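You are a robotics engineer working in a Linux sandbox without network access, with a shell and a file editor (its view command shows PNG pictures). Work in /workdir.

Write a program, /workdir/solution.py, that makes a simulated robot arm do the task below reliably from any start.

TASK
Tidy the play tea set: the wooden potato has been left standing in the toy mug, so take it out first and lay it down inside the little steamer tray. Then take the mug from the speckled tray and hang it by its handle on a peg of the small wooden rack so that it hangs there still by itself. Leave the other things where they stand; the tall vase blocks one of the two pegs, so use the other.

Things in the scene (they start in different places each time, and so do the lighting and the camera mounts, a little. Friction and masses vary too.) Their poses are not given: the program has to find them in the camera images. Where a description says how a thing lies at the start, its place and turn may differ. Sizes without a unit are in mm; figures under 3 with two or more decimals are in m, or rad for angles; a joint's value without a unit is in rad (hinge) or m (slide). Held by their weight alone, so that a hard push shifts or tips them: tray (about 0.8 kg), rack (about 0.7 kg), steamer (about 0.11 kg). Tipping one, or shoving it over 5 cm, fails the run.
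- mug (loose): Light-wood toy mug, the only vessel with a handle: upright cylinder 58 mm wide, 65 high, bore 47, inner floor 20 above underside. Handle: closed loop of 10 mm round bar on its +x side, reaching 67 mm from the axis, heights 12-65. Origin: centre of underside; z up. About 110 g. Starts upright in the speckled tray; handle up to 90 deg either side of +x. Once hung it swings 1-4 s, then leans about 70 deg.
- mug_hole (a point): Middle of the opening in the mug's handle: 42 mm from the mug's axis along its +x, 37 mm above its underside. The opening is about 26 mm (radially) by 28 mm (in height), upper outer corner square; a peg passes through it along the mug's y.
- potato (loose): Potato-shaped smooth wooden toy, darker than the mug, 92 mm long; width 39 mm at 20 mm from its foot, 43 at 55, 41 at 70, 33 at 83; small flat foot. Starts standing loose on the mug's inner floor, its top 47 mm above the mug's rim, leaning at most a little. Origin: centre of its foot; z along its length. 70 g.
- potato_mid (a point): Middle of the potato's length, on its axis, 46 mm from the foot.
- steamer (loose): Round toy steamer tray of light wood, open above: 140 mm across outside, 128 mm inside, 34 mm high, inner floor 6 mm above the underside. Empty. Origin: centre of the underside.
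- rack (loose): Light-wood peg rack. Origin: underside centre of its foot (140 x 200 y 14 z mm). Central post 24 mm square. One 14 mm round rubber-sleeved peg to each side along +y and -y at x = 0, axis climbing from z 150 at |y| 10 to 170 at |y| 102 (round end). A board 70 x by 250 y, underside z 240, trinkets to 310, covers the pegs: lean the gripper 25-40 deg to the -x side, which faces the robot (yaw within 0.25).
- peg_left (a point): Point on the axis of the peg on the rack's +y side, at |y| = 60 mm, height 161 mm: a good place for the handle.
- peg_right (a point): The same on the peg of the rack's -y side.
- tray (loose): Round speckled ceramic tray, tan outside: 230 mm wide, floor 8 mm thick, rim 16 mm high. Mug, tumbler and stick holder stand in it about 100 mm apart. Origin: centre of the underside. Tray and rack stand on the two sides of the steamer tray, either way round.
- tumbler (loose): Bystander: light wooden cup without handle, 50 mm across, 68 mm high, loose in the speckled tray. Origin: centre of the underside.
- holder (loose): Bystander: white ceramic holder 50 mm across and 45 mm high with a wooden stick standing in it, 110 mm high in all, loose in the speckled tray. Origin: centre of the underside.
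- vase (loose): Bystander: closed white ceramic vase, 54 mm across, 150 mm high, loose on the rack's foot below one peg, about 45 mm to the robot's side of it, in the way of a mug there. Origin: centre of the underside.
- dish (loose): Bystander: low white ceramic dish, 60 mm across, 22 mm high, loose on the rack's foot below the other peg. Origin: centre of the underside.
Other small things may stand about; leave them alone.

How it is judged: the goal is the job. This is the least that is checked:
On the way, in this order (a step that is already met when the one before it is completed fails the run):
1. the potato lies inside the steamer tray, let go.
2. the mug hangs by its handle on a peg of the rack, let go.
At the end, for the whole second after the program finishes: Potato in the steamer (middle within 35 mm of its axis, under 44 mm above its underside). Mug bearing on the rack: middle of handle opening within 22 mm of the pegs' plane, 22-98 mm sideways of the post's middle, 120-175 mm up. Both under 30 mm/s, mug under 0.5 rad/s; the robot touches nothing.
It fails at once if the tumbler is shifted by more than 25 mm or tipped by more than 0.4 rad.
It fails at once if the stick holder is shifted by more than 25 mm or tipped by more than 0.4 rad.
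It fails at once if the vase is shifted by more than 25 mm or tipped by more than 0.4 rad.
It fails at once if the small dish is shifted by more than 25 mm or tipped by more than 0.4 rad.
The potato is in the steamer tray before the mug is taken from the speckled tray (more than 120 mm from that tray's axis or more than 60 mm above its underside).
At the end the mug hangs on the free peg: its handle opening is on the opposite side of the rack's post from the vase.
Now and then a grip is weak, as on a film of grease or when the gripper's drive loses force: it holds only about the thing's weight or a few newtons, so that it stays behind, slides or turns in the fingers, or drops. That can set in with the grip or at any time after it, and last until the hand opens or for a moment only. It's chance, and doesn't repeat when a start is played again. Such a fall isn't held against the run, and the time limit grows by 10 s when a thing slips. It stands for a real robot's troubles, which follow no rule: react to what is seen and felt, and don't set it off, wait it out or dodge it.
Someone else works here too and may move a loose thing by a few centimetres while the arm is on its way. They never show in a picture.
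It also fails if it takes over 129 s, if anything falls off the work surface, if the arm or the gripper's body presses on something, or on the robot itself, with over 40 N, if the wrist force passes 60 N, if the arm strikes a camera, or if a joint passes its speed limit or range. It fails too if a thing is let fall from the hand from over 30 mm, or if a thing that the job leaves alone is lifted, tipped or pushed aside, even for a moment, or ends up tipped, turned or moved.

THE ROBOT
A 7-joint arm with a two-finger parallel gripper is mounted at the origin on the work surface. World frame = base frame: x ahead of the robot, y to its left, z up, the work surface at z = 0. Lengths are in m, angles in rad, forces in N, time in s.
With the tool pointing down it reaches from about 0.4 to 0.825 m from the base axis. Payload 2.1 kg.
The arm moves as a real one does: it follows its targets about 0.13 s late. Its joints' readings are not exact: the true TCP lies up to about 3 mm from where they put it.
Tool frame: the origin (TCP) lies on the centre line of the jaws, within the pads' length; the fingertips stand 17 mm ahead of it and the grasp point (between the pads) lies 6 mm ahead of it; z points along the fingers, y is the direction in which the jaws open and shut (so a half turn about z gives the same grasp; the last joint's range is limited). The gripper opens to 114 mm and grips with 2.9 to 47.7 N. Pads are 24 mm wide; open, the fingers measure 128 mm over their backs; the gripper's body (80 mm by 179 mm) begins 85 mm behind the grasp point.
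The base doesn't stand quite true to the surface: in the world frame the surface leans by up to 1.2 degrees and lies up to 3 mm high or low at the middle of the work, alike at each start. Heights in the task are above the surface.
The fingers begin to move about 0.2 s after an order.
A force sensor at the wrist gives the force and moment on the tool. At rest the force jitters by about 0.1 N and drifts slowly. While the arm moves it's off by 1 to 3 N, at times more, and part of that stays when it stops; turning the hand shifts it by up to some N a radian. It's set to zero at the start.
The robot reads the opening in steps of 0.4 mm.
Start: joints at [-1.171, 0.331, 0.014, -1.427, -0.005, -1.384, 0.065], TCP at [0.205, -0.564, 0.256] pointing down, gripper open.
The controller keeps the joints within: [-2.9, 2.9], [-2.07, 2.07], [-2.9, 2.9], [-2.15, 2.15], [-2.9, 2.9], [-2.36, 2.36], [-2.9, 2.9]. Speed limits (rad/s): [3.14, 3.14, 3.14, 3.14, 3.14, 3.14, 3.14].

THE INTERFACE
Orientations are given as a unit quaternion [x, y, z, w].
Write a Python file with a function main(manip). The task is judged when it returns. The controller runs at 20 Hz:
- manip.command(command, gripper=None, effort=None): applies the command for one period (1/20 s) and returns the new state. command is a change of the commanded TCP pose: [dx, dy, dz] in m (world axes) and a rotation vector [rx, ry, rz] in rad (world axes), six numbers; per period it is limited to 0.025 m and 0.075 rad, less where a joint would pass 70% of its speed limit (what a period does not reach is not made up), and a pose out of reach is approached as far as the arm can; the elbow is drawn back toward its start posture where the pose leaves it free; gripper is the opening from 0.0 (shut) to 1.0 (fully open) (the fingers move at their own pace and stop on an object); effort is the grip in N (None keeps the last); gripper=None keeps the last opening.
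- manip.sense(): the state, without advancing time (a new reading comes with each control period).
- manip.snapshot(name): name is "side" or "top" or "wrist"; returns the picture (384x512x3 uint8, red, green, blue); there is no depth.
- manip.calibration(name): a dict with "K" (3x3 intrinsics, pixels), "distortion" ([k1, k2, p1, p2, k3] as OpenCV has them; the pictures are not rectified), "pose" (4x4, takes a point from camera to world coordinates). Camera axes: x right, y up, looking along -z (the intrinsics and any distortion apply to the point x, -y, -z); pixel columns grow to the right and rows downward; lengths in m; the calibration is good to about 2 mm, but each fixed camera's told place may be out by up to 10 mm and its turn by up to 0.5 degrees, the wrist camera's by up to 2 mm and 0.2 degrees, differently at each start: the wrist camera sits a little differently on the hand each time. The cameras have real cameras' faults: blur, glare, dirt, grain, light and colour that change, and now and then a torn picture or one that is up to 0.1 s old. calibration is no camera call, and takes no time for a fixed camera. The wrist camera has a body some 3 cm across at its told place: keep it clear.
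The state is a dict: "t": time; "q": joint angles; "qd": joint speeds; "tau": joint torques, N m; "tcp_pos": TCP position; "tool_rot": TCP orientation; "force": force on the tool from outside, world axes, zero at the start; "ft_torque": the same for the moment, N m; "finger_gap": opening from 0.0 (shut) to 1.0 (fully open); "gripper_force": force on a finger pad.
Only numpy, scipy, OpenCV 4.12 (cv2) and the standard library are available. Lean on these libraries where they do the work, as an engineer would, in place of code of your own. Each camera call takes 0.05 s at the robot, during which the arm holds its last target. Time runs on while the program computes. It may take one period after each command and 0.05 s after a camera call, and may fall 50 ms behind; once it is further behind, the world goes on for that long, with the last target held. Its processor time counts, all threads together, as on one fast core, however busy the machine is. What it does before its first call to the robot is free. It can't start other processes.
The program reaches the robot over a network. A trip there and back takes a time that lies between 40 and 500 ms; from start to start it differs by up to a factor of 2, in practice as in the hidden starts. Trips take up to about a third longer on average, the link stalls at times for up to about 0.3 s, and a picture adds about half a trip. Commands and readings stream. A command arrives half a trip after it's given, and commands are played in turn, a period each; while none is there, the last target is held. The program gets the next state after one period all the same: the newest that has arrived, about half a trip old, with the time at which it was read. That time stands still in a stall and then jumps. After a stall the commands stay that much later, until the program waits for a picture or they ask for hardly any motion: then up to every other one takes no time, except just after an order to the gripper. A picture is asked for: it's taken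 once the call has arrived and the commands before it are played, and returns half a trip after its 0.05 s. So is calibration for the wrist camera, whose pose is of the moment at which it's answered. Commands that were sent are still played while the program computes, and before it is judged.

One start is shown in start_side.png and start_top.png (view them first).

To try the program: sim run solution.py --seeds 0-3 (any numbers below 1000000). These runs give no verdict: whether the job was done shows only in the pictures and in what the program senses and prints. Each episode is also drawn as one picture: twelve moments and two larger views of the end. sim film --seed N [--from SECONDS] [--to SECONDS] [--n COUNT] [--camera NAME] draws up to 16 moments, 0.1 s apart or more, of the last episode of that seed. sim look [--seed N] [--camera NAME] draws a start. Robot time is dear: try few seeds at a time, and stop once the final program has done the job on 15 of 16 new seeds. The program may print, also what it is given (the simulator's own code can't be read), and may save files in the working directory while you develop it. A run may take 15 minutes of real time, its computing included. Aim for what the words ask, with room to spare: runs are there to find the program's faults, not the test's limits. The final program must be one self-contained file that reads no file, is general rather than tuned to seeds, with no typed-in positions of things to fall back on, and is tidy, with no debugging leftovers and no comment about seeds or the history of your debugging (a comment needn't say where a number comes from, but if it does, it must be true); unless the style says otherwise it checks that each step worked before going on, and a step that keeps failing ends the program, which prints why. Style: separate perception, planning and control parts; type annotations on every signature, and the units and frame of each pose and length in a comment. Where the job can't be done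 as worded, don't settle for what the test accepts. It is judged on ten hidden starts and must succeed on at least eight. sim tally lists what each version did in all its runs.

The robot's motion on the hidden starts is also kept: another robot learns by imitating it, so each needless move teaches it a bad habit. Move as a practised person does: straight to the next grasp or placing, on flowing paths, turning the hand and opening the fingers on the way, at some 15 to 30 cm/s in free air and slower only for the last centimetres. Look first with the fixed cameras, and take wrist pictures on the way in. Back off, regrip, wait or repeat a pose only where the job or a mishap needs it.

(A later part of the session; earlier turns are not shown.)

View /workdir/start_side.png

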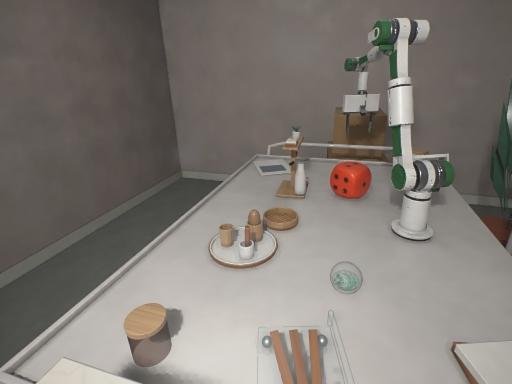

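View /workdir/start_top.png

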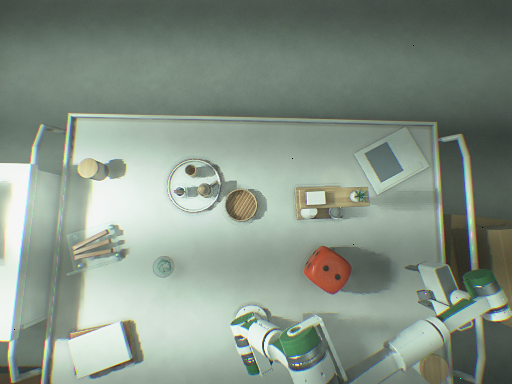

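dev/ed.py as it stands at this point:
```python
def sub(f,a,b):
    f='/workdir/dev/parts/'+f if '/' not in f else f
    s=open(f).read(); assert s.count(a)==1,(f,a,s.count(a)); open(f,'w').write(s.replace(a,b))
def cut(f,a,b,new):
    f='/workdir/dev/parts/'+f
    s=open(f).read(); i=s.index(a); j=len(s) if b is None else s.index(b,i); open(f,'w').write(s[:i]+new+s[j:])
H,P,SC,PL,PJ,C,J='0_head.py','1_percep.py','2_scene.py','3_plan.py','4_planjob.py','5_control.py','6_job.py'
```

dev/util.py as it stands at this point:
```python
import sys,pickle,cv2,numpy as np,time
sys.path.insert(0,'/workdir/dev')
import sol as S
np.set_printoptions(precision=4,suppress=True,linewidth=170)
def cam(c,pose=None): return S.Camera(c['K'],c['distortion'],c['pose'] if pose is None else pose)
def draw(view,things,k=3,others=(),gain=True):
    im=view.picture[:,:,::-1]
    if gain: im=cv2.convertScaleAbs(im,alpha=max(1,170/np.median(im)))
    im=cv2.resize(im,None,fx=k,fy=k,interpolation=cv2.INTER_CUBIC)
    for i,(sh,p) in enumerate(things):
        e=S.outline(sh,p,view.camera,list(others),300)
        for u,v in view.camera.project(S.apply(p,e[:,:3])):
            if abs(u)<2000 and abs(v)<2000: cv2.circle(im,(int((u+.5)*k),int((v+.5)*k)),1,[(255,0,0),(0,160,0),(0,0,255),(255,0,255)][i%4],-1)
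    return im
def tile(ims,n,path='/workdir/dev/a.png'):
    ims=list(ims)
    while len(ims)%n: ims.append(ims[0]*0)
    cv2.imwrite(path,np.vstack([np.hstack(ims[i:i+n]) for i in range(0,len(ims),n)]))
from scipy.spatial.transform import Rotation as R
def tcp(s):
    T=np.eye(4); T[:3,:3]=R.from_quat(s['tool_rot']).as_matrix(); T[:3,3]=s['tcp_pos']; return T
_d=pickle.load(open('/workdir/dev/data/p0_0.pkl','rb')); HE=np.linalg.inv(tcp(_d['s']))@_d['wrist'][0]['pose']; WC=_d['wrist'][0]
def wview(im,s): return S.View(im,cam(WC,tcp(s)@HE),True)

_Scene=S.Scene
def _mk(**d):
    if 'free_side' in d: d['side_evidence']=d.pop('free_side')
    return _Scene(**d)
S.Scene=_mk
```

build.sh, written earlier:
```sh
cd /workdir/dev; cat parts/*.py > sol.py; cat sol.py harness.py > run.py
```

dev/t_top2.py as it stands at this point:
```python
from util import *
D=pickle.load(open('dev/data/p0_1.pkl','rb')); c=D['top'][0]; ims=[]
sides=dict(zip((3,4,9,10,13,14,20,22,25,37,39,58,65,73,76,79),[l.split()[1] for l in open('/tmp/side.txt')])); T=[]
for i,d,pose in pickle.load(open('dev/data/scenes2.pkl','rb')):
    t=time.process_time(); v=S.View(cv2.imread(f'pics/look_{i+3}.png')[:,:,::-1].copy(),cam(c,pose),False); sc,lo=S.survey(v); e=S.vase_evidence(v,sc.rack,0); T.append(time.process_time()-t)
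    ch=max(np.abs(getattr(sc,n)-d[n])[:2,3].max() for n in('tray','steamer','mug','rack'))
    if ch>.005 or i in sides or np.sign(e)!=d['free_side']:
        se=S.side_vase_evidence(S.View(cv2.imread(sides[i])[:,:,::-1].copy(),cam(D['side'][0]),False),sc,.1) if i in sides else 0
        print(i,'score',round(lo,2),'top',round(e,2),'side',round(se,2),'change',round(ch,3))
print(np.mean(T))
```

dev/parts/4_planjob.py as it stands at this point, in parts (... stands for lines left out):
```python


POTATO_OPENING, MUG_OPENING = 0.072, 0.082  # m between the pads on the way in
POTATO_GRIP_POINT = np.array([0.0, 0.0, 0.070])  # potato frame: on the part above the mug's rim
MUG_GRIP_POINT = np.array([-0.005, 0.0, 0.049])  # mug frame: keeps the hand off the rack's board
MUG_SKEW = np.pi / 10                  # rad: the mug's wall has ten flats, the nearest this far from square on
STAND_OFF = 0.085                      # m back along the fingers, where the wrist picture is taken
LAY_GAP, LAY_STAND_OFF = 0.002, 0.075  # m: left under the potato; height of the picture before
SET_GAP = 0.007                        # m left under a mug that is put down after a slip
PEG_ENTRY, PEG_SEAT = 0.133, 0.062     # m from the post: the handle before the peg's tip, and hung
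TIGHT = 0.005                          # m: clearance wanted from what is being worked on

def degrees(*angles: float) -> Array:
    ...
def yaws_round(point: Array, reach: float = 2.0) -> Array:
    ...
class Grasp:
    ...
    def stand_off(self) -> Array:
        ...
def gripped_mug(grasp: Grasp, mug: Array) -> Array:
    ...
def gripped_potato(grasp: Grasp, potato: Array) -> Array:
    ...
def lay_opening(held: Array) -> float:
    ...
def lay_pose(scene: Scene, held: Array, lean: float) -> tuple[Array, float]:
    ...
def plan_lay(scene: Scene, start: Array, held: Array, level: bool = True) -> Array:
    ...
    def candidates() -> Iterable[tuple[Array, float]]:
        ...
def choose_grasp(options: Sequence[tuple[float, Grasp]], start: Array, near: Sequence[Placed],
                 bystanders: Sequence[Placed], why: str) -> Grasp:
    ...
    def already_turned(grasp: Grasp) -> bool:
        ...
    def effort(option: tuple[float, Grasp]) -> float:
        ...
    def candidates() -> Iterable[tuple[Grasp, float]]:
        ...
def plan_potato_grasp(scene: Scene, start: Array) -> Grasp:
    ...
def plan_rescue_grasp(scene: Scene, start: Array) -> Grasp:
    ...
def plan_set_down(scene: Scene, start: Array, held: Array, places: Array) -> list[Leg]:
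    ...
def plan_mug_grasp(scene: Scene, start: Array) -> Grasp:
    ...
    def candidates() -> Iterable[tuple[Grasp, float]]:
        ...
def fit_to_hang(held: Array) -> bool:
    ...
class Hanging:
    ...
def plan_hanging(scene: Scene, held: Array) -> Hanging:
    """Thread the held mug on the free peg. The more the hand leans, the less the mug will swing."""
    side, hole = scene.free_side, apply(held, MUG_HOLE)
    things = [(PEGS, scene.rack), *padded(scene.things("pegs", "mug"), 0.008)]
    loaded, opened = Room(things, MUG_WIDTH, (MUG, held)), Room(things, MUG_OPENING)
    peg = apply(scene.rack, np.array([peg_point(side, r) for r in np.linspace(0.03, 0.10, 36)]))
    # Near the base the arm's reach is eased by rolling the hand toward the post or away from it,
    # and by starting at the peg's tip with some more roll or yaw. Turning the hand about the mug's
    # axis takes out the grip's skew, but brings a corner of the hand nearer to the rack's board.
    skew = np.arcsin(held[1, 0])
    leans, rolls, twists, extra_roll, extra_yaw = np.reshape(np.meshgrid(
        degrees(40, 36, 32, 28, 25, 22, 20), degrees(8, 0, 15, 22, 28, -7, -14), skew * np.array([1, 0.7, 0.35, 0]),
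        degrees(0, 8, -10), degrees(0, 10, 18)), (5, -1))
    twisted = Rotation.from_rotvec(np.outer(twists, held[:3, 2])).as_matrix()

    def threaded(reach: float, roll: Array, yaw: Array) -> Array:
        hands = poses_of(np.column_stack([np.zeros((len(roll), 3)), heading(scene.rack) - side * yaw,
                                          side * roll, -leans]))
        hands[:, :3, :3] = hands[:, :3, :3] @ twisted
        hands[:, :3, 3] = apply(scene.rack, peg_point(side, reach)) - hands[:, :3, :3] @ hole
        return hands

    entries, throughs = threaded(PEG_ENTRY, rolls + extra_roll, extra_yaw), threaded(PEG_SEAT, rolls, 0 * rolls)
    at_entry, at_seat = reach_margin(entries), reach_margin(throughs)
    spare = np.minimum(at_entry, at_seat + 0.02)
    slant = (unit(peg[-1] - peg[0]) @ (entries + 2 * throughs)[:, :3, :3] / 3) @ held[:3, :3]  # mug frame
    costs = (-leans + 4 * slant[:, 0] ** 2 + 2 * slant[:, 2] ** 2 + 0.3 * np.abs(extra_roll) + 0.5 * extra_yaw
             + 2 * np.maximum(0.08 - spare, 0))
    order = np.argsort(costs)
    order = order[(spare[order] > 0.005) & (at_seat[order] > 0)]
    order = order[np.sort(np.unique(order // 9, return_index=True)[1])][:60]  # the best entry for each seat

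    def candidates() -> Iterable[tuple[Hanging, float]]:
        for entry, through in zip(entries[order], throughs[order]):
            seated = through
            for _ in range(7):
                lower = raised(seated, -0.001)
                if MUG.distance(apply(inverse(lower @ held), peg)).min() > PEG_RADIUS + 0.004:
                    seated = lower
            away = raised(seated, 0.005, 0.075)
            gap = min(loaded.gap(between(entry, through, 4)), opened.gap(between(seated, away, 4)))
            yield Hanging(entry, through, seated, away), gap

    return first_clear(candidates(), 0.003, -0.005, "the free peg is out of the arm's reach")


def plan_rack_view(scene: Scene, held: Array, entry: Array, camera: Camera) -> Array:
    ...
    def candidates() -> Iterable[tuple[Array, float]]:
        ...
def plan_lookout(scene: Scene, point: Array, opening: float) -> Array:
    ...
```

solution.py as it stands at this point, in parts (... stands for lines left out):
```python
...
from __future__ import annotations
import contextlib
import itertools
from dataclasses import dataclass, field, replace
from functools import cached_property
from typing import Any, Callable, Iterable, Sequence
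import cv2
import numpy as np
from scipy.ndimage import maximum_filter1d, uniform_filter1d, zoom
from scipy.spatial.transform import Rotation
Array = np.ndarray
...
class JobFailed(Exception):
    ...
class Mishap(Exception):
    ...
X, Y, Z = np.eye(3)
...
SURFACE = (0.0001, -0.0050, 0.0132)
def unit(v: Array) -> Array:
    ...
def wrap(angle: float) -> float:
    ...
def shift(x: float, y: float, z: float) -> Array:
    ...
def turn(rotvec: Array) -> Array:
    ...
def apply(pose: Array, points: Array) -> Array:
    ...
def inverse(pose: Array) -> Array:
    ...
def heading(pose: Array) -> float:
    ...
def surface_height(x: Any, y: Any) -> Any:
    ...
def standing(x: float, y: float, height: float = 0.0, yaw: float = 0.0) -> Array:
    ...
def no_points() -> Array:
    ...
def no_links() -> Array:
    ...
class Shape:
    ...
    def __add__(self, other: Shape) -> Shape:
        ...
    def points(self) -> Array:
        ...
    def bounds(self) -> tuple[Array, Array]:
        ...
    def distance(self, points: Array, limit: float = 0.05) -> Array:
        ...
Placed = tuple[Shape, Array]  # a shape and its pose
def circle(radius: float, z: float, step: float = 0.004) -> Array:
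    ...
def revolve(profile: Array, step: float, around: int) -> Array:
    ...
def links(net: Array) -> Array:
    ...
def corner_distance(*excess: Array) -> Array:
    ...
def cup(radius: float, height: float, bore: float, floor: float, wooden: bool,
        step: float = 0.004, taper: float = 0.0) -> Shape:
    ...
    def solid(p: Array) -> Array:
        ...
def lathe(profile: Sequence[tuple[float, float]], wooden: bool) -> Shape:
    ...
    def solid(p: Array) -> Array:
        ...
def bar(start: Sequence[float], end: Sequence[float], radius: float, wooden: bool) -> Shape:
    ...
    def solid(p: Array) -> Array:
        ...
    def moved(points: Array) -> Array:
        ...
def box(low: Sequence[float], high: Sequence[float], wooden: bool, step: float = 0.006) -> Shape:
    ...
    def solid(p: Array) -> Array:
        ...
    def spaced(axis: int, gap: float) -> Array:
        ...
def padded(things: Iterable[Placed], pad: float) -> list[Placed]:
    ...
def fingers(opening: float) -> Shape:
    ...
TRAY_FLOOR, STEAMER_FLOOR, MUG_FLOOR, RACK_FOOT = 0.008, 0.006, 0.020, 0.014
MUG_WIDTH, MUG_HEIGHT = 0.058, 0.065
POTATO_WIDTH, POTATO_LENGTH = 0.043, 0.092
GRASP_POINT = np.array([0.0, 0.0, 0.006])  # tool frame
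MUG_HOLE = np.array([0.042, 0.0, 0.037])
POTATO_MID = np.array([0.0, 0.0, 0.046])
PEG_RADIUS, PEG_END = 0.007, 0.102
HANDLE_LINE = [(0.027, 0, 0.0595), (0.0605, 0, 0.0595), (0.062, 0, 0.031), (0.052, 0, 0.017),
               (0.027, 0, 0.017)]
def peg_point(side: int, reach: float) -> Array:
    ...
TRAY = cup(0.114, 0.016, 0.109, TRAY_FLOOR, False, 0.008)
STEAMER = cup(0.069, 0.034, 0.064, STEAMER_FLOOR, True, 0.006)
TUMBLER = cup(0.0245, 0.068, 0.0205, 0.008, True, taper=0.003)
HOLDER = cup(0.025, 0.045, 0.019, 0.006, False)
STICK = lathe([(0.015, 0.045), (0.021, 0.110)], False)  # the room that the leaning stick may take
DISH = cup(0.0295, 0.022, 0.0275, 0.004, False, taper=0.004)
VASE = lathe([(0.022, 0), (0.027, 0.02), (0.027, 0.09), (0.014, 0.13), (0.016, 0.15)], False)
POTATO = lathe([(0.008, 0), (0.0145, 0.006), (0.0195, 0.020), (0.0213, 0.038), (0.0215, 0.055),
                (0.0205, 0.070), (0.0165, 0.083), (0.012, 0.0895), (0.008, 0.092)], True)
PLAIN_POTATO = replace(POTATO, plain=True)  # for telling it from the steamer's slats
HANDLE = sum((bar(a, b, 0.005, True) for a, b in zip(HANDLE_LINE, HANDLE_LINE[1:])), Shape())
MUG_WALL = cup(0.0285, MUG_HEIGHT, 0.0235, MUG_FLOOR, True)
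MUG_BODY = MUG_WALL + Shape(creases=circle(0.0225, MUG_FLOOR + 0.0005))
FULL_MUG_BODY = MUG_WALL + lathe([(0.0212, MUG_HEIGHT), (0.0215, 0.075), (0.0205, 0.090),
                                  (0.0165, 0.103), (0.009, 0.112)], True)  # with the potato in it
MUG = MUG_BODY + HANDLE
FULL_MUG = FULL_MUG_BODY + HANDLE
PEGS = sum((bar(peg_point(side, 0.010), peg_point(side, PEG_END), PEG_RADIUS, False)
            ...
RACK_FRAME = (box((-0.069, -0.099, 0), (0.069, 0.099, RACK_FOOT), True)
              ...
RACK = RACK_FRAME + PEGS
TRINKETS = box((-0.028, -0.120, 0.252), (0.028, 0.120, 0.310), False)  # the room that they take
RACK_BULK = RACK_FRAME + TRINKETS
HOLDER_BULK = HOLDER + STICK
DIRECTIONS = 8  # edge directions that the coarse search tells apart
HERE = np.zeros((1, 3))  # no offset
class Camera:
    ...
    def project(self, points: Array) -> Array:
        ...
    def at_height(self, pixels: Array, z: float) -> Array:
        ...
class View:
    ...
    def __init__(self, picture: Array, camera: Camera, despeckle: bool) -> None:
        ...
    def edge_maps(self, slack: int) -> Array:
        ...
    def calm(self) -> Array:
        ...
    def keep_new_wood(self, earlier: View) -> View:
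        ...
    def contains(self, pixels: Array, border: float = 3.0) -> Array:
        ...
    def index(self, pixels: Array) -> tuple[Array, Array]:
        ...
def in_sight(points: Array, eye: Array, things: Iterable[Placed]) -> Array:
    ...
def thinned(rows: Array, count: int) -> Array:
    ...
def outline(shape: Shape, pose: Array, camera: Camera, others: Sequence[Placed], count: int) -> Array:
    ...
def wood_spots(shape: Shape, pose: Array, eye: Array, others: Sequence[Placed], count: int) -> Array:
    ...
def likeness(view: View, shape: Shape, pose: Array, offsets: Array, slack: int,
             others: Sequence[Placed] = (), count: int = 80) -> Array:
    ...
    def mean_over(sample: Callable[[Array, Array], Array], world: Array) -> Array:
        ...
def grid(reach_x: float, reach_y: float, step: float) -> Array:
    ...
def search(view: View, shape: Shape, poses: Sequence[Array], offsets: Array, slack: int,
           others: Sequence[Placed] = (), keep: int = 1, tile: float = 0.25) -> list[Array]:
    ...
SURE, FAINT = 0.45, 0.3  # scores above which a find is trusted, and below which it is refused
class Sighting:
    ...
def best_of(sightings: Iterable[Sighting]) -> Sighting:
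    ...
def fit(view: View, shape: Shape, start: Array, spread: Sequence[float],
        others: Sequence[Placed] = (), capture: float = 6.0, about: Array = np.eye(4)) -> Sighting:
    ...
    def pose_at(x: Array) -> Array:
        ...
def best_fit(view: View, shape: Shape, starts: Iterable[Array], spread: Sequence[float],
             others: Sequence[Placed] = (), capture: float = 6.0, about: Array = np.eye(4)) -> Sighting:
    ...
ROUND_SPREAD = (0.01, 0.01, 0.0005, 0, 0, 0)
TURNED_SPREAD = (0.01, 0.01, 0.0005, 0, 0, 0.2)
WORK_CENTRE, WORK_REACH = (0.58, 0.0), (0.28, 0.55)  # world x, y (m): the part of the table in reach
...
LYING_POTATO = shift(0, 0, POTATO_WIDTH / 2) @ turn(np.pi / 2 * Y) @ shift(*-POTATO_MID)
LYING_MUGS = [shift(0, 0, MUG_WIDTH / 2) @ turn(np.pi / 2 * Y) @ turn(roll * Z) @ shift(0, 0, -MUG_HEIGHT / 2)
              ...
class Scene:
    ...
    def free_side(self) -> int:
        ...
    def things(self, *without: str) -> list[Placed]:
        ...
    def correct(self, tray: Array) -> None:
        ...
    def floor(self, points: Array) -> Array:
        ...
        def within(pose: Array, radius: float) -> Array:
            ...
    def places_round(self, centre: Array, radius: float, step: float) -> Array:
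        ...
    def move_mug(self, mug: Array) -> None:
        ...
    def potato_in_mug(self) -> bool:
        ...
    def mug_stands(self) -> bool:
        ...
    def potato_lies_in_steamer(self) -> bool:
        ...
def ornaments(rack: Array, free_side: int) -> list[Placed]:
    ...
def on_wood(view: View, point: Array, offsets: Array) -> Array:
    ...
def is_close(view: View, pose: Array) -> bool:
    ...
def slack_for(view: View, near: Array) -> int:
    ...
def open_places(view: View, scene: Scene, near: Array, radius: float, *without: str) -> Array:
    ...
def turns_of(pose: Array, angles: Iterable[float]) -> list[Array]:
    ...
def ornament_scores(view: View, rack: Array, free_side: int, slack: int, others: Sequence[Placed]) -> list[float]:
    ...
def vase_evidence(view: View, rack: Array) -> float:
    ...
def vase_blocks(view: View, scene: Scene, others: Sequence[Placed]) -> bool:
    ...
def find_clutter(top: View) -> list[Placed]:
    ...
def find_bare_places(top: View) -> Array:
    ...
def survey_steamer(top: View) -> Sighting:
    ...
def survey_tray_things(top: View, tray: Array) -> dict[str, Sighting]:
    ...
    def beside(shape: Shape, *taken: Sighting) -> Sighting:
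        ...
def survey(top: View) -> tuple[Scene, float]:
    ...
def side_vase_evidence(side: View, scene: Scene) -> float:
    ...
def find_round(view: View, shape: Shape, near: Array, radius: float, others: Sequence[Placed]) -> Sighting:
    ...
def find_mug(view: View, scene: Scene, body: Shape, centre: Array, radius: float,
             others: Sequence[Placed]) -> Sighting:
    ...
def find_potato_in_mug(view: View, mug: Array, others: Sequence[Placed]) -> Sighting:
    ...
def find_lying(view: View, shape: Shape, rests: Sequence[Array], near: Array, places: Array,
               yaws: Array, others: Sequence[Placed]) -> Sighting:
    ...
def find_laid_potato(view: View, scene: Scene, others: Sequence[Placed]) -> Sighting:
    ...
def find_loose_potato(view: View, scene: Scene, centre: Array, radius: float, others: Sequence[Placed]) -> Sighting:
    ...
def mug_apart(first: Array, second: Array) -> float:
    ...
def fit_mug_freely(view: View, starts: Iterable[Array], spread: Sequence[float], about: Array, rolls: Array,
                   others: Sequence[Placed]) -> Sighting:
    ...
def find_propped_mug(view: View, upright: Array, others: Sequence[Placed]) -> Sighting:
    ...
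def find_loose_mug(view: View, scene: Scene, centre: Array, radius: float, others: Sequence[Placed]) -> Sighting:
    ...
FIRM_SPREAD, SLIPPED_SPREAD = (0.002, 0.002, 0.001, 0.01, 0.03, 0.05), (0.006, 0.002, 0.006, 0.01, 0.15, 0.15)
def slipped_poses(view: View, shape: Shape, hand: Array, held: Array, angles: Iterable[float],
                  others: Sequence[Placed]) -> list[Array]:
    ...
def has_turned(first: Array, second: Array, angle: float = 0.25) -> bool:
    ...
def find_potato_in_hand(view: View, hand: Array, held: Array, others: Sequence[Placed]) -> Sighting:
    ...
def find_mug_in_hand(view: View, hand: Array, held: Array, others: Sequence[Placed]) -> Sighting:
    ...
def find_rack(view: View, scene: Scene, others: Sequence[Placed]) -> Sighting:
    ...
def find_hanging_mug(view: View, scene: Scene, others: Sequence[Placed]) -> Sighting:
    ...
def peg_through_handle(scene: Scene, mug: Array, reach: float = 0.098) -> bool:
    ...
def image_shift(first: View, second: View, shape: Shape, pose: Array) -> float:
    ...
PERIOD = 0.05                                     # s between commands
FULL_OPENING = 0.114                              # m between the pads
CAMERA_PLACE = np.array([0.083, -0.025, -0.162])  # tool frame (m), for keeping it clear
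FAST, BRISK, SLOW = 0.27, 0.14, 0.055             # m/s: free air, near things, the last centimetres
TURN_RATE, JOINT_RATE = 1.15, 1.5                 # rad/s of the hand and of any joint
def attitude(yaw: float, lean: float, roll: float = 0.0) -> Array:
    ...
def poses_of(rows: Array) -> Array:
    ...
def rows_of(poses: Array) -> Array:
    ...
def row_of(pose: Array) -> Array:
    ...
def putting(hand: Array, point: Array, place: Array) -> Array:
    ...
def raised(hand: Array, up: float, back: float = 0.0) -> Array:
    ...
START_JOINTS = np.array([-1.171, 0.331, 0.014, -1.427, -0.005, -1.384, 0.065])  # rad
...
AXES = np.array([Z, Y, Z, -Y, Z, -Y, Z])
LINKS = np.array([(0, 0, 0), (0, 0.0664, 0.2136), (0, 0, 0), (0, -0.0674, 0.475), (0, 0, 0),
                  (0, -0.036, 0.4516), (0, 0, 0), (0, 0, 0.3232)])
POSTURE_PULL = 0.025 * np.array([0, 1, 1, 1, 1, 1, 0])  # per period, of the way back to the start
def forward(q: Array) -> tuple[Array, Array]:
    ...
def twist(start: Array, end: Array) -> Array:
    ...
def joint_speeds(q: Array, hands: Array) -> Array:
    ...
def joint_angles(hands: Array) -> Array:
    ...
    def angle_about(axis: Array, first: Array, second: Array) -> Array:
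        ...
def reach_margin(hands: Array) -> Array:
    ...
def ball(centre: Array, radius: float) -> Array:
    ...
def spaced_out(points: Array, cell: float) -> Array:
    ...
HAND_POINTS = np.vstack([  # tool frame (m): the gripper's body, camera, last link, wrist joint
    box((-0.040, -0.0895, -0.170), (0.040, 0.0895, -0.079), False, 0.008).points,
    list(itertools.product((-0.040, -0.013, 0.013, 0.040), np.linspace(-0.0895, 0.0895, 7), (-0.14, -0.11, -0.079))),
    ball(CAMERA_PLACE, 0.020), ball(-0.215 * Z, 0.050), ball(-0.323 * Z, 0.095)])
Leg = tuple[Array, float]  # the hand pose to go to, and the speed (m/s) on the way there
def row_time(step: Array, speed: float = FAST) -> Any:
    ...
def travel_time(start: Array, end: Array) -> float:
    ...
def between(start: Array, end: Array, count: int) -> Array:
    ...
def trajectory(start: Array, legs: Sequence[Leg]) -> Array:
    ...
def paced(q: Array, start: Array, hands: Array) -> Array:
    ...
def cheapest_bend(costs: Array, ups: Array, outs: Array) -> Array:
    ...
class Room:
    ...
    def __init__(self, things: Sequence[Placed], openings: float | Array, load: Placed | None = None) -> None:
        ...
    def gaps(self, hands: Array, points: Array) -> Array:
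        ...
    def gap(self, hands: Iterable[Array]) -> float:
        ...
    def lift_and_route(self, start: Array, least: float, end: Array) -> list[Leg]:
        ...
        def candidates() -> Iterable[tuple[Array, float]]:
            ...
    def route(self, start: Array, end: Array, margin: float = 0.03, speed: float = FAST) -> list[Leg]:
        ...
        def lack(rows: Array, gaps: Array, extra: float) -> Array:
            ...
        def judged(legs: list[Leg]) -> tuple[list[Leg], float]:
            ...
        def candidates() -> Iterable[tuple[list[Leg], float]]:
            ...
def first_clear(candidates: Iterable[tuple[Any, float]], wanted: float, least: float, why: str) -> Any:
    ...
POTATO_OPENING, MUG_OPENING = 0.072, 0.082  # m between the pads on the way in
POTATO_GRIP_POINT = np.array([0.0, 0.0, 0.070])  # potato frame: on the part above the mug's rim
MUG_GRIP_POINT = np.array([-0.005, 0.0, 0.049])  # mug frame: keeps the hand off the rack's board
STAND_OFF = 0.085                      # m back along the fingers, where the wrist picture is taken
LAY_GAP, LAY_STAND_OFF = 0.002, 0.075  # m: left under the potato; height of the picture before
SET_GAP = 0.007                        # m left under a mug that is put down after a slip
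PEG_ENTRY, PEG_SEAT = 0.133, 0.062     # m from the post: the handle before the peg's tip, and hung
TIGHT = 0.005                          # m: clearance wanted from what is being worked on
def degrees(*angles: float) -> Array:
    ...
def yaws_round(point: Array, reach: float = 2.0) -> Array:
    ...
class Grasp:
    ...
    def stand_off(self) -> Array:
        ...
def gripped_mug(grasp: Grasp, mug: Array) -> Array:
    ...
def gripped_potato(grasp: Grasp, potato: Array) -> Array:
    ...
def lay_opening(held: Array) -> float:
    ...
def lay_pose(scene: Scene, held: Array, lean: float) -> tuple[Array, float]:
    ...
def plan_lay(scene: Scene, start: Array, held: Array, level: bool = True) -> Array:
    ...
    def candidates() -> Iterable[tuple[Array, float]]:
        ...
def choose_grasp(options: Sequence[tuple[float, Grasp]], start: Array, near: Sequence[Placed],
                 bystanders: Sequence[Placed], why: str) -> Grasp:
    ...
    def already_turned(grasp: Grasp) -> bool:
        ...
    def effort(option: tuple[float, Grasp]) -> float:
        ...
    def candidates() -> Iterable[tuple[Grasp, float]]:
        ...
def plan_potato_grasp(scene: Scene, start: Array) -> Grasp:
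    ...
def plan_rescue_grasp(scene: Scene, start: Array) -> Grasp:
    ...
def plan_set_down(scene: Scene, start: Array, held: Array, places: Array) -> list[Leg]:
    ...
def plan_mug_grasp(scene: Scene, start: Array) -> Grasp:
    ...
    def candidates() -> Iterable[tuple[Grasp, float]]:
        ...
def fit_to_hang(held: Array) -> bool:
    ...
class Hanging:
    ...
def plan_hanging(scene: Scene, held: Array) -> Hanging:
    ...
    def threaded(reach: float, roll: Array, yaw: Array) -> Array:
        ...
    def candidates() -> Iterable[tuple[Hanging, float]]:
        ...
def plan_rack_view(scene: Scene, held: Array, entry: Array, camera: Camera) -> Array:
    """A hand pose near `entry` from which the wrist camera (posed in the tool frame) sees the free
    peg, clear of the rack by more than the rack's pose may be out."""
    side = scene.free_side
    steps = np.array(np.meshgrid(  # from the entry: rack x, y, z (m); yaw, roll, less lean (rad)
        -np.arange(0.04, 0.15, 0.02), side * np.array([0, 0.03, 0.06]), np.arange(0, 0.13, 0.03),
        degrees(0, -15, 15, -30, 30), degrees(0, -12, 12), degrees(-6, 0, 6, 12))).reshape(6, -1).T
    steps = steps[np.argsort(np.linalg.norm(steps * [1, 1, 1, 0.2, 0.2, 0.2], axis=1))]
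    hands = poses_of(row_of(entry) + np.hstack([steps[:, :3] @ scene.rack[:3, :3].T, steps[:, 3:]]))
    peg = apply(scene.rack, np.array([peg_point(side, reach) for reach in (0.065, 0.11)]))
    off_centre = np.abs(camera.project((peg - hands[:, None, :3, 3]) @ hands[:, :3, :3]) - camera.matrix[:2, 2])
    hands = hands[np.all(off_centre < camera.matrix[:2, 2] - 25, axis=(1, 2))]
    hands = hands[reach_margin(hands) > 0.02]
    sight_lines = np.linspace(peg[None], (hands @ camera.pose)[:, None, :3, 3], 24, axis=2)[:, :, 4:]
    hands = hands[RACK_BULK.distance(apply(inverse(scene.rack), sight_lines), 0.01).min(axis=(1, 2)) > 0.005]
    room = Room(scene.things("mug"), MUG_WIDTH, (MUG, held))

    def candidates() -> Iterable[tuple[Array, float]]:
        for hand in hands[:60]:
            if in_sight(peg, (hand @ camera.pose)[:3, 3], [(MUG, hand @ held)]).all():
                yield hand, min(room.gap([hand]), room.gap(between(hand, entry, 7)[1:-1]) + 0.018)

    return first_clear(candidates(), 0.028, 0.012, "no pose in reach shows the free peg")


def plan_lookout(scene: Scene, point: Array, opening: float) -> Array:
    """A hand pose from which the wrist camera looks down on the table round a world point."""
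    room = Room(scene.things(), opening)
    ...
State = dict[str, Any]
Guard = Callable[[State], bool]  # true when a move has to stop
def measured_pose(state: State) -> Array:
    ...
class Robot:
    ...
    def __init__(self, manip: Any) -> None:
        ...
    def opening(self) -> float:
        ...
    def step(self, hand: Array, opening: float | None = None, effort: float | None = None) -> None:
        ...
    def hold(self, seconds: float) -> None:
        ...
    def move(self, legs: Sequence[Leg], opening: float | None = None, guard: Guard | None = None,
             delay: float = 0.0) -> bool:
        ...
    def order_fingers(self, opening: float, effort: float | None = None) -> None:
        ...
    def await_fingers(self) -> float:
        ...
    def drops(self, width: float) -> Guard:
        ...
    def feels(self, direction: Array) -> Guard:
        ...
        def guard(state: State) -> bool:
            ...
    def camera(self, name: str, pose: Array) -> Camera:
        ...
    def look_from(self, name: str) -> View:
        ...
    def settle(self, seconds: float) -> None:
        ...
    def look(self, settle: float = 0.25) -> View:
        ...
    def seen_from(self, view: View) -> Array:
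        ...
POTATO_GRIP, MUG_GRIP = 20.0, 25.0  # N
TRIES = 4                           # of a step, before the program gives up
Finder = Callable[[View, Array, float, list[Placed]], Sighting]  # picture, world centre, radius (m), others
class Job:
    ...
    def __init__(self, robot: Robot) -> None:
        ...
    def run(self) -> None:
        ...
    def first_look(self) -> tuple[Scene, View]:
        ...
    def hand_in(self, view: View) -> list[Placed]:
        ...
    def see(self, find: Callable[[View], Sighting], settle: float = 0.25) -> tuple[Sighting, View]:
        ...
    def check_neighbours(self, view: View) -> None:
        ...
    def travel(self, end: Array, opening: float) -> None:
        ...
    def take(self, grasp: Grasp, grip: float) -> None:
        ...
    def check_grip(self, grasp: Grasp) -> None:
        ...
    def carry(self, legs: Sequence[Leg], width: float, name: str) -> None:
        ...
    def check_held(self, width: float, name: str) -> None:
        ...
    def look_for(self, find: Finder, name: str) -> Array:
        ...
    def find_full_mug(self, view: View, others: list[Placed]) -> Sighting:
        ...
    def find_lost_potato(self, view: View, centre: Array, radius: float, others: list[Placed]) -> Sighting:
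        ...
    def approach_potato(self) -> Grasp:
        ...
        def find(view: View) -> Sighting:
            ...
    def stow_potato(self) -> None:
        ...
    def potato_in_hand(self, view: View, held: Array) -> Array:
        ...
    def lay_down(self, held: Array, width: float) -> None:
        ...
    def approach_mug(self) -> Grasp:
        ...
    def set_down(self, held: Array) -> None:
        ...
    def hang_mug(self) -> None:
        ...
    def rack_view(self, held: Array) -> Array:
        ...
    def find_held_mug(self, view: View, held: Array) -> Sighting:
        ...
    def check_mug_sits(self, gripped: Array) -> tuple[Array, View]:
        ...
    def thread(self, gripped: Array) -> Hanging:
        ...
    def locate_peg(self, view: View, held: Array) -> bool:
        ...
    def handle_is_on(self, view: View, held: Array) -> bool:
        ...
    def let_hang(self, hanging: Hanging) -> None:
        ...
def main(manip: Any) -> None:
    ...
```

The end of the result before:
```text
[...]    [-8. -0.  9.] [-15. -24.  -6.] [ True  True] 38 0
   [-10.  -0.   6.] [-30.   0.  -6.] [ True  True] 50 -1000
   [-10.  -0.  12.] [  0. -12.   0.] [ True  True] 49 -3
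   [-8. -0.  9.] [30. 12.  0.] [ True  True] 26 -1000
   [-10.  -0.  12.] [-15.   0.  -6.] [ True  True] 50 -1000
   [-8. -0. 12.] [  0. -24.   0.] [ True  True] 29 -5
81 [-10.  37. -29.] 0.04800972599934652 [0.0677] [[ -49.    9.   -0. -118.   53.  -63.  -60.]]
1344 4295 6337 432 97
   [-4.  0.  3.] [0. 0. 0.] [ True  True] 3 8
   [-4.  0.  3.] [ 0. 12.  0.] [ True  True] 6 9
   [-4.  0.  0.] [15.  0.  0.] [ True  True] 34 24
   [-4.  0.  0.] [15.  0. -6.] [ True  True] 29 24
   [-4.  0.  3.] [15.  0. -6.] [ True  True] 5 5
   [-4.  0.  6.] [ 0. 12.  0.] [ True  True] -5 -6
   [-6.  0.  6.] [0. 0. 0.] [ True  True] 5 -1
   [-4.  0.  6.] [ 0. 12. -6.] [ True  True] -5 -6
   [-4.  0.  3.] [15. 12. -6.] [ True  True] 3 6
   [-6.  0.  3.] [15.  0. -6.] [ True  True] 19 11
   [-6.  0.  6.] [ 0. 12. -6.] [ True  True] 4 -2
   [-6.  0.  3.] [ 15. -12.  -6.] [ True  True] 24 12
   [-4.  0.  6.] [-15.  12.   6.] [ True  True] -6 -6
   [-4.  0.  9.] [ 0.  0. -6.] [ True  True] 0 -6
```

```bash
cd /workdir/dev; python3 - <<'E'
from ed import *
sub(PJ,"""        -np.arange(0.04, 0.15, 0.02), side * np.array([0, 0.03, 0.06]), np.arange(0, 0.13, 0.03),
        degrees(0, -15, 15, -30, 30), degrees(0, -12, 12), degrees(-6, 0, 6, 12))).reshape(6, -1).T""",
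"""        -np.array([0.03, 0.04, 0.06, 0.08, 0.11]), side * np.array([0, 0.03, 0.06]), [-0.015, 0, 0.02, 0.05, 0.09],
        degrees(0, -12, 12, -23, 23, -34, 34), degrees(0, -10, 10, -20, 20), degrees(-10, -5, 0, 6, 12))).reshape(6, -1).T""")
sub(PJ,"room.gap(between(hand, entry, 7)[1:-1]) + 0.018)","room.gap(between(hand, entry, 9)[1:-1]) + 0.015)")
sub(PJ,"first_clear(candidates(), 0.028, 0.012, \"no pose","first_clear(candidates(), 0.027, 0.012, \"no pose")
E
sh build.sh; cat > t42.py <<'E'
from util import *
from sol import *
L=pickle.load(open('dev/data/scenes2.pkl','rb')); D=pickle.load(open('dev/data/p0_1.pkl','rb')); start=tcp(D['s'])
for i,d,_ in L[int(sys.argv[1])::4]:
  rng=np.random.default_rng(i); o=[]
  for rep in range(3):
    d=dict(d); d['clutter']=[]; sc=S.Scene(**d); side=sc.free_side; sc.potato=sc.steamer@S.LYING_POTATO
    sc.rack=shift(*rng.normal(0,.008,2),0)@sc.rack@turn(rng.normal(0,.03)*Z); st='hang'
    try:
        G=S.plan_mug_grasp(sc,start); held=S.gripped_mug(G,sc.mug); t=time.process_time(); h=S.plan_hanging(sc,held); st='view'
        v=S.plan_rack_view(sc,held,h.entry,cam(WC,HE)); t=time.process_time()-t; rm=S.Room(sc.things('mug'),.058,(S.MUG,held)); g=rm.gap([v]); st='go'; rm.lift_and_route(G.hand,.035,v)
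        sc.rack=shift(*rng.normal(0,.006,2),0)@sc.rack@turn(rng.normal(0,.015)*Z); held=shift(*rng.normal(0,.001,3))@held; st='rehang'
        h=S.plan_hanging(sc,held); rm=S.Room(sc.things('mug'),.058,(S.MUG,held)); st='route'; r=rm.route(v,h.entry,.015,.14); tr=trajectory(v,r)
        o+=[f'g{g*1000:.0f} {len(tr)*.05:.1f}s/{rm.gaps(tr,rm.points).min()*1000:.0f} c{t:.1f}']
    except S.JobFailed as e: o+=['FAIL '+st]
  print(i,' | '.join(o),flush=True)
E
cd ..; for k in 0 1 2 3; do python3 dev/t42.py $k > /tmp/o$k.txt & done; wait; cat /tmp/o?.txt | sort -n | paste - -
```

```text
2 g28 0.6s/14 c0.4 | g28 0.7s/13 c0.3 | g28 0.7s/15 c0.3	3 g42 0.7s/12 c0.3 | g43 0.7s/19 c0.2 | g42 0.8s/15 c0.2
4 g31 0.8s/14 c0.7 | g33 0.7s/18 c0.5 | g28 0.7s/19 c0.3	5 g32 0.7s/17 c0.1 | g32 0.7s/16 c0.1 | g28 0.7s/18 c0.1
6 g27 0.7s/18 c0.1 | g29 0.7s/17 c0.1 | g29 0.7s/17 c0.2	7 g27 1.0s/17 c0.2 | g27 1.0s/17 c0.2 | g33 0.8s/16 c0.3
8 g50 0.9s/14 c0.6 | g44 1.4s/11 c0.6 | g35 1.0s/13 c0.7	9 g43 0.8s/19 c0.2 | g42 0.9s/15 c0.2 | g43 0.7s/14 c0.2
10 g28 0.7s/17 c0.3 | g32 0.7s/16 c0.2 | g32 0.7s/17 c0.2	11 g27 0.7s/18 c0.4 | g27 0.8s/14 c0.4 | g28 0.7s/17 c0.3
12 g32 0.7s/17 c0.1 | g32 0.7s/17 c0.1 | g32 0.8s/18 c0.1	13 g32 0.7s/17 c0.1 | g32 0.7s/15 c0.1 | g32 0.7s/17 c0.1
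14 g44 0.7s/19 c0.2 | g47 0.9s/16 c0.2 | g46 0.7s/16 c0.2	15 g28 0.7s/13 c0.3 | g28 0.7s/16 c0.3 | g28 0.7s/15 c0.3
16 g29 0.8s/17 c0.1 | g32 0.7s/17 c0.1 | g32 0.7s/17 c0.1	17 g33 0.7s/13 c0.5 | g26 0.9s/8 c1.0 | g27 0.7s/14 c0.7
18 g37 0.9s/17 c0.1 | g32 0.7s/17 c0.1 | g27 1.0s/17 c0.1	19 g47 0.7s/17 c0.2 | g47 0.8s/19 c0.2 | g47 0.8s/16 c0.2
20 g30 0.7s/15 c0.2 | g28 0.7s/17 c0.1 | g33 0.9s/17 c0.2	21 g28 0.8s/18 c0.3 | g28 0.7s/16 c0.3 | g28 0.8s/14 c0.3
22 g46 0.8s/16 c0.2 | g46 0.9s/16 c0.2 | g46 0.7s/16 c0.2	23 g27 0.7s/18 c0.4 | g28 0.7s/16 c0.3 | g27 0.8s/18 c0.4
24 g32 0.7s/17 c0.1 | g32 0.7s/17 c0.1 | g32 0.7s/17 c0.1	25 g27 0.6s/16 c0.4 | g27 0.8s/18 c0.4 | g27 0.8s/16 c0.4
26 g32 0.8s/16 c0.2 | g35 0.8s/16 c0.2 | g34 0.8s/16 c0.2	27 g28 0.7s/17 c0.1 | g28 0.6s/15 c0.1 | g28 0.7s/16 c0.1
28 g28 0.7s/18 c0.3 | g28 0.8s/13 c0.3 | g28 0.6s/14 c0.4	29 g27 0.7s/18 c0.3 | g27 0.7s/16 c0.3 | g35 0.7s/18 c0.3
30 g32 0.7s/17 c0.2 | g32 0.7s/17 c0.2 | g28 0.6s/18 c0.3	31 g43 0.8s/15 c0.2 | g43 0.8s/17 c0.2 | g43 0.8s/16 c0.2
32 g33 0.9s/18 c0.3 | g31 0.8s/16 c0.4 | g31 0.7s/18 c0.3	33 g43 0.7s/19 c0.3 | g43 0.8s/14 c0.2 | g43 0.7s/19 c0.2
34 g27 0.8s/17 c0.3 | g27 0.8s/18 c0.4 | g27 0.7s/18 c0.4	35 g31 0.8s/18 c0.2 | g31 0.9s/18 c0.2 | g31 0.8s/18 c0.2
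36 g27 0.7s/17 c0.4 | g27 0.7s/18 c0.4 | g27 0.8s/18 c0.4	37 g47 0.8s/17 c0.2 | g44 0.8s/19 c0.2 | g47 0.8s/16 c0.2
38 g44 0.8s/17 c0.2 | g44 0.7s/13 c0.2 | g28 0.7s/16 c0.2	39 g47 0.7s/17 c0.1 | g47 0.7s/17 c0.2 | g45 0.8s/17 c0.2
40 g47 0.8s/17 c0.3 | g47 0.8s/16 c0.2 | g47 0.8s/19 c0.2	41 g26 0.9s/7 c1.1 | FAIL route | g39 1.0s/9 c0.7
42 g32 0.9s/17 c0.2 | g46 0.7s/17 c0.2 | g34 0.7s/19 c0.2	43 g46 0.8s/16 c0.1 | g46 0.7s/16 c0.1 | g27 1.2s/21 c0.1
44 g34 0.8s/19 c0.2 | g34 0.8s/16 c0.2 | g34 0.8s/17 c0.1	45 g34 0.8s/17 c0.5 | g37 0.8s/17 c0.4 | g37 0.8s/19 c0.4
46 g27 0.8s/18 c0.3 | g27 0.7s/18 c0.4 | g27 0.7s/18 c0.4	47 g28 0.7s/18 c0.3 | g27 0.7s/16 c0.4 | g27 0.8s/14 c0.3
48 g34 0.8s/18 c0.3 | g34 0.8s/18 c0.2 | g34 0.8s/18 c0.2	49 g32 0.8s/17 c0.3 | g37 0.8s/17 c0.3 | g37 0.8s/17 c0.3
50 g47 1.0s/18 c0.2 | g47 1.1s/17 c0.2 | g47 0.8s/15 c0.2	51 g29 0.8s/16 c0.1 | g29 0.8s/16 c0.1 | g29 0.8s/16 c0.1
52 g46 0.8s/16 c0.2 | g46 0.8s/16 c0.2 | g46 0.7s/16 c0.2	53 g42 0.7s/15 c0.2 | g42 0.8s/13 c0.2 | g42 0.8s/14 c0.2
54 g47 0.8s/19 c0.2 | g45 0.7s/17 c0.2 | g47 0.8s/16 c0.2	55 g44 0.8s/16 c0.2 | g44 0.8s/19 c0.2 | g47 0.7s/16 c0.2
56 g50 0.8s/12 c0.6 | g38 1.4s/11 c0.6 | g50 0.8s/12 c0.7	57 g50 1.0s/14 c0.3 | g50 1.0s/14 c0.4 | g50 1.6s/4 c0.4
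58 g47 0.7s/17 c0.2 | g47 0.7s/16 c0.2 | g47 0.8s/17 c0.2	59 g46 0.7s/19 c0.2 | g43 0.8s/19 c0.1 | g43 0.8s/19 c0.2
60 g42 0.7s/14 c0.2 | g42 0.8s/15 c0.2 | g42 0.8s/13 c0.2	61 g32 0.6s/17 c0.1 | g32 0.7s/18 c0.1 | g32 0.7s/17 c0.1
62 g46 0.7s/16 c0.2 | g46 0.8s/16 c0.2 | g46 0.8s/16 c0.2	63 g46 0.8s/16 c0.2 | g43 0.7s/19 c0.2 | g43 0.8s/19 c0.2
64 g37 1.0s/17 c0.1 | g30 1.0s/17 c0.1 | g28 0.8s/17 c0.1	65 g43 0.7s/18 c0.2 | g43 0.8s/17 c0.2 | g43 0.7s/19 c0.2
66 g32 0.7s/17 c0.1 | g32 0.7s/17 c0.1 | g32 0.7s/17 c0.1	67 g28 0.7s/17 c0.1 | g32 0.8s/17 c0.1 | g28 0.8s/17 c0.1
68 g46 0.7s/16 c0.2 | g35 0.8s/16 c0.3 | g34 0.8s/16 c0.2	69 g46 1.1s/14 c0.2 | g46 0.7s/18 c0.2 | g46 0.7s/16 c0.2
70 g44 0.7s/19 c0.5 | g44 0.7s/17 c0.5 | g37 0.8s/17 c0.3	71 g33 0.8s/17 c0.1 | g33 0.8s/17 c0.2 | g33 0.8s/17 c0.2
72 g30 0.9s/17 c0.1 | g28 0.7s/17 c0.1 | g30 0.9s/17 c0.1	73 g42 0.8s/13 c0.3 | g42 0.8s/18 c0.2 | g42 0.7s/14 c0.2
74 g42 0.7s/13 c0.2 | g42 0.8s/13 c0.2 | g42 0.8s/18 c0.2	75 g28 0.8s/16 c0.2 | g33 0.7s/16 c0.1 | g33 0.7s/16 c0.1
76 g35 0.8s/18 c0.2 | g34 0.8s/18 c0.2 | g35 0.8s/18 c0.2	77 g42 0.7s/17 c0.2 | g43 0.8s/18 c0.2 | g43 0.7s/18 c0.2
78 g29 0.7s/18 c0.1 | g29 0.7s/17 c0.1 | g29 0.7s/18 c0.1	79 g47 0.8s/18 c0.2 | g47 0.8s/17 c0.2 | g45 0.8s/17 c0.2
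80 g32 0.6s/18 c0.2 | g32 0.7s/18 c0.1 | g32 0.7s/17 c0.1	81 g32 0.7s/17 c0.1 | g27 0.7s/16 c0.2 | g29 0.6s/18 c0.1
```

```bash
cd /workdir/dev; python3 - <<'E'
from ed import *
cut(PJ,"    steps = np.array(np.meshgrid(  # from the entry","    steps = steps[np.argsort(np.linalg.norm(steps * [1, 1, 1, 0.2","""    steps = np.reshape(np.meshgrid(  # from the entry: rack x, y, z (m); yaw, roll, less lean (rad)
        [-0.03, -0.04, -0.06, -0.08, -0.11], side * np.array([0, 0.03, 0.06]), [-0.015, 0, 0.02, 0.05, 0.09],
        degrees(0, -12, 12, -23, 23, -34, 34), degrees(0, -10, 10, -20, 20), degrees(-10, -5, 0, 6, 12)), (6, -1)).T
""")
sub(PJ,"""    leans, rolls, twists, extra_roll, extra_yaw = np.reshape(np.meshgrid(
        degrees(40, 36, 32, 28, 25, 22, 20), degrees(8, 0, 15, 22, 28, -7, -14), skew * np.array([1, 0.7, 0.35, 0]),
        degrees(0, 8, -10), degrees(0, 10, 18)), (5, -1))
""","""    choices = np.array(np.meshgrid(
        degrees(40, 36, 32, 28, 25, 22, 20), degrees(8, 0, 15, 22, 28, -7, -14), skew * np.array([1, 0.7, 0.35, 0]),
        degrees(0, 8, -10), degrees(0, 10, 18))).reshape(5, -1)
    leans, rolls, twists, extra_roll, extra_yaw = choices
""")
sub(PJ,"""    order = order[np.sort(np.unique(order // 9, return_index=True)[1])][:60]  # the best entry for each seat
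""","""    order = order[np.sort(np.unique(choices[:3, order], axis=1, return_index=True)[1])][:60]  # one entry a seat
""")
sub(PJ,"""    slant = (unit(peg[-1] - peg[0]) @ (entries + 2 * throughs)[:, :3, :3] / 3) @ held[:3, :3]  # mug frame
""","""    slant = unit(peg[-1] - peg[0]) @ ((entries + 2 * throughs) / 3 @ held)[:, :3, :3]  # the peg, in the mug's frame
""")
sub(PJ,"""MUG_SKEW = np.pi / 10                  # rad: the mug's wall has ten flats, the nearest this far from square on""",
"""MUG_SKEW = np.pi / 10                  # rad from the mug's y axis to the nearest flats of its ten-sided wall""")
E
sh build.sh; awk 'length>120' sol.py; cd ..; for k in 0 1 2 3; do python3 dev/t_plan.py $k 4 > /tmp/o$k.txt & done; wait; cat /tmp/o?.txt | sort -n | grep FAIL;  cat /tmp/o?.txt | wc -l; for k in 0 1 2 3; do python3 dev/t25.py $k > /tmp/o$k.txt 2>&1 & done; wait; cat /tmp/o?.txt | cut -c1-170 | tail -30; cat /tmp/o?.txt | grep -c FAIL
```

```text
57 [0.53 0.17] -1 gy-0.0 2.2s/g50/z25 ly-0.0/45 2.6s/g3/z17 mug1,0.082 1.6s/g9/z14 FAIL the free peg is out of the arm's reach cpu0.2
80
44 set[ 0.36  0.3   0.06 -0.58  0.01 -0.26] 1.3s/g38 | lie[0.36 0.37] -2.0 g[ 63. -10.  53.] 1.8s/g26 set[ 0.64  0.14  0.05  1.23  0.01 -0.65] 2.7s/g23 2.0s/g13 cpu0.9
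48 set[ 0.67  0.29  0.06  1.73  0.   -0.79] 3.3s/g23 | lie[0.41 0.09] -0.0 g[-1. 10. 15.] 0.9s/g40 set[ 0.64  0.19  0.04 -1.27  0.16  0.27] 1.8s/g23 0.5s/g50 cpu1.0
52 set[ 0.4  -0.42  0.05 -0.48  0.01 -0.12] 1.0s/g50 | lie[ 0.46 -0.3 ] 2.3 g[-46.  -4. -15.] 0.9s/g47 set[ 0.43 -0.48  0.04  0.76 -0.06 -0.28] 2.4s/g27 1.0s/g17 cpu0.7
56 set[ 0.66 -0.06  0.06  0.36  0.01 -0.51] 1.0s/g29 | lie[ 0.58 -0.09] 0.3 g[ 15.   4. -30.] 1.2s/g49 set[0.41 0.45 0.06 0.03 0.01 1.05] 3.5s/g10 2.7s/g27 cpu1.2
60 set[ 0.45 -0.51  0.05  0.21  0.01 -0.81] 0.9s/g50 | lie[ 0.58 -0.13] -1.5 g[-84. -10. -45.] 1.9s/g47 set[ 0.7   0.11  0.05 -2.38 -0.01  0.78] 2.4s/g30 3.9s/g32 cpu0.9
64 set[ 0.42  0.3   0.06 -0.17  0.01 -0.2 ] 2.0s/g26 | lie[0.55 0.  ] 1.2 g[ 70. -10.  30.] 1.7s/g22 set[ 0.43  0.29  0.05  2.15 -0.19  0.52] 2.0s/g21 1.7s/g34 cpu1.0
68 set[ 0.57  0.33  0.06  0.24  0.01 -0.41] 1.1s/g50 | lie[0.52 0.22] -1.3 g[-72. -10. -45.] 2.1s/g47 set[ 0.43  0.47  0.06 -1.71 -0.01  0.78] 2.2s/g30 4.4s/g29 cpu0.8
72 set[ 0.69 -0.06  0.06 -0.75  0.01 -0.54] 2.4s/g16 | lie[ 0.44 -0.11] -1.7 g[-100.    4.  -45.] 2.1s/g44 set[ 0.73 -0.16  0.05 -1.44 -0.    0.79] 2.9s/g21 2.1s/g26 cpu1
76 set[ 0.51  0.45  0.06  0.06  0.01 -0.84] 1.0s/g42 | lie[0.64 0.09] -2.8 g[ 21.  16. -30.] 1.1s/g26 set[ 0.67  0.07  0.04  1.69  0.27 -0.54] 1.9s/g23 0.7s/g49 cpu0.8
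80 set[ 0.48 -0.12  0.06  0.03  0.01 -0.13] 1.0s/g32 | lie[ 0.58 -0.07] -2.0 g[ 67. -10.  45.] 1.9s/g47 set[ 0.4  -0.4   0.05  1.42  0.01 -0.79] 2.6s/g32 1.8s/g28 cpu0.7
5 set[ 0.46 -0.04  0.06  0.98  0.01 -0.18] 1.3s/g31 | lie[ 0.43 -0.14] 3.0 g[ -8. -10.  -0.] 0.9s/g16 set[ 0.47  0.2   0.05 -1.17 -0.19  0.01] 2.4s/g16 1.1s/g37 cpu0.7
9 set[ 0.45 -0.48  0.05 -0.29  0.01 -0.68] 0.7s/g50 | lie[ 0.53 -0.03] -1.6 FAIL no room to grasp the mug cpu0.7
13 set[ 0.69  0.03  0.06 -0.54  0.01 -0.85] 2.5s/g30 | lie[0.62 0.04] -0.2 g[-10. -10. -30.] 1.2s/g47 set[ 0.38 -0.39  0.04 -0.26  0.01  1.05] 3.4s/g33 2.9s/g29 cpu1.0
17 set[ 0.39  0.27  0.06 -0.73  0.01 -0.34] 1.2s/g43 | lie[ 0.62 -0.03] -1.8 g[-106.   10.    0.] 2.0s/g27 set[ 0.49 -0.38  0.04 -2.22  0.17 -0.  ] 2.2s/g32 0.7s/g50 cpu1
21 set[ 0.51  0.51  0.07 -0.06  0.01 -0.39] 0.8s/g50 | lie[0.63 0.09] 1.8 g[-75.  10.  15.] 1.8s/g34 set[ 0.6  -0.34  0.04 -2.1   0.16  0.26] 2.4s/g26 0.9s/g38 cpu0.8
25 set[ 0.48  0.48  0.06  0.02  0.01 -0.79] 0.7s/g50 | lie[0.64 0.03] 2.8 g[-21.  10.  37.] 1.3s/g48 set[ 0.36  0.3   0.05 -0.73  0.01 -0.92] 3.1s/g24 2.1s/g29 cpu1.0
29 set[ 0.6   0.33  0.06 -0.11  0.01 -0.41] 0.9s/g50 | lie[0.56 0.19] -0.6 g[-32.   4. -30.] 1.6s/g49 set[ 0.5   0.51  0.06 -0.42  0.01  1.05] 2.2s/g16 2.7s/g36 cpu0.8
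33 set[ 0.42 -0.48  0.05 -0.22  0.01 -0.49] 0.7s/g50 | lie[ 0.44 -0.44] -1.1 g[-62. -16.  30.] 2.4s/g29 set[ 0.44 -0.48  0.04 -2.38 -0.29  0.52] 2.1s/g2 0.9s/g35 cpu0.8
37 set[ 0.48 -0.54  0.05  0.02  0.01 -0.15] 1.2s/g24 | lie[0.61 0.  ] -1.7 g[ 83. -10.  45.] 2.0s/g43 set[ 0.67 -0.25  0.05  1.46  0.01 -0.79] 2.1s/g30 1.8s/g28 cpu0.7
41 set[ 0.33  0.33  0.06 -0.7   0.01 -0.36] 1.2s/g50 | lie[0.6  0.02] -3.1 g[ 2. 10. 45.] 1.4s/g47 set[ 0.6  -0.33  0.04  0.09  0.01 -0.79] 2.4s/g27 1.8s/g28 cpu1.0
45 set[ 0.45  0.39  0.06 -0.04  0.01 -0.55] 0.8s/g50 | lie[0.35 0.28] -1.3 g[107. -10.  45.] 1.8s/g47 set[ 0.53  0.54  0.06  2.61 -0.01 -0.78] 2.3s/g24 1.3s/g31 cpu1.3
49 set[ 0.42  0.42  0.07  0.07  0.01 -0.39] 0.8s/g50 | lie[ 0.58 -0.02] -1.4 g[-78.  10.   0.] 1.6s/g26 set[ 0.61 -0.02  0.04 -1.59  0.17 -0.  ] 0.9s/g35 0.5s/g50 cpu0.7
53 set[ 0.48 -0.48  0.05  0.12  0.01 -0.79] 0.7s/g50 | lie[ 0.48 -0.46] 0.0 g[  2.  10. -45.] 1.7s/g36 set[ 0.37 -0.4   0.05 -1.33 -0.    0.79] 2.7s/g31 2.8s/g30 cpu1.9
57 FAIL the free peg is out of the arm's reach | lie[ 0.47 -0.41] 0.4 g[ 23.  10. -45.] 1.9s/g38 set[ 0.67  0.02  0.05 -0.88  0.    0.8 ] 2.8s/g26 2.7s/g25 cpu0.5
61 set[ 0.72 -0.02  0.06 -0.84  0.01 -0.76] 2.9s/g24 | lie[0.61 0.09] -3.1 g[  2. -10.  37.] 1.3s/g48 set[ 0.54  0.51  0.06  0.14  0.01 -0.93] 2.7s/g31 2.0s/g25 cpu0.5
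65 set[ 0.48 -0.51  0.05 -0.34  0.01 -0.61] 0.7s/g50 | lie[ 0.43 -0.39] -1.8 g[-104.    4.    0.] 1.4s/g50 set[ 0.47 -0.5   0.04 -2.38  0.06 -0.01] 1.2s/g27 0.5s/g50 cpu0
69 set[ 0.57  0.33  0.06  0.14  0.01 -0.52] 0.9s/g50 | lie[0.54 0.3 ] 2.9 g[-12. -10.   0.] 1.1s/g50 set[ 0.5   0.44  0.05 -0.85 -0.18  0.01] 1.2s/g32 0.7s/g50 cpu0.6
73 set[ 0.69 -0.27  0.05 -0.13  0.01 -0.22] 2.6s/g16 | lie[ 0.49 -0.5 ] -3.0 g[-171.   10.   30.] 2.5s/g35 set[ 0.43  0.27  0.05 -0.98  0.19  0.54] 4.0s/g28 1.9s/g32 cpu1
77 set[ 0.45 -0.51  0.05 -0.21  0.01 -0.39] 0.8s/g50 | lie[ 0.45 -0.13] 0.9 g[51. -4. -0.] 1.5s/g29 set[ 0.58 -0.07  0.04  1.44 -0.08 -0.01] 1.9s/g25 0.5s/g50 cpu0.7
81 set[ 0.63 -0.08  0.06 -0.83  0.01 -0.66] 2.9s/g26 | lie[ 0.46 -0.06] 2.2 g[-57.  10.   0.] 1.2s/g36 set[ 0.58 -0.01  0.04 -1.6   0.17 -0.  ] 1.4s/g32 0.8s/g40 cpu1.0
11
```

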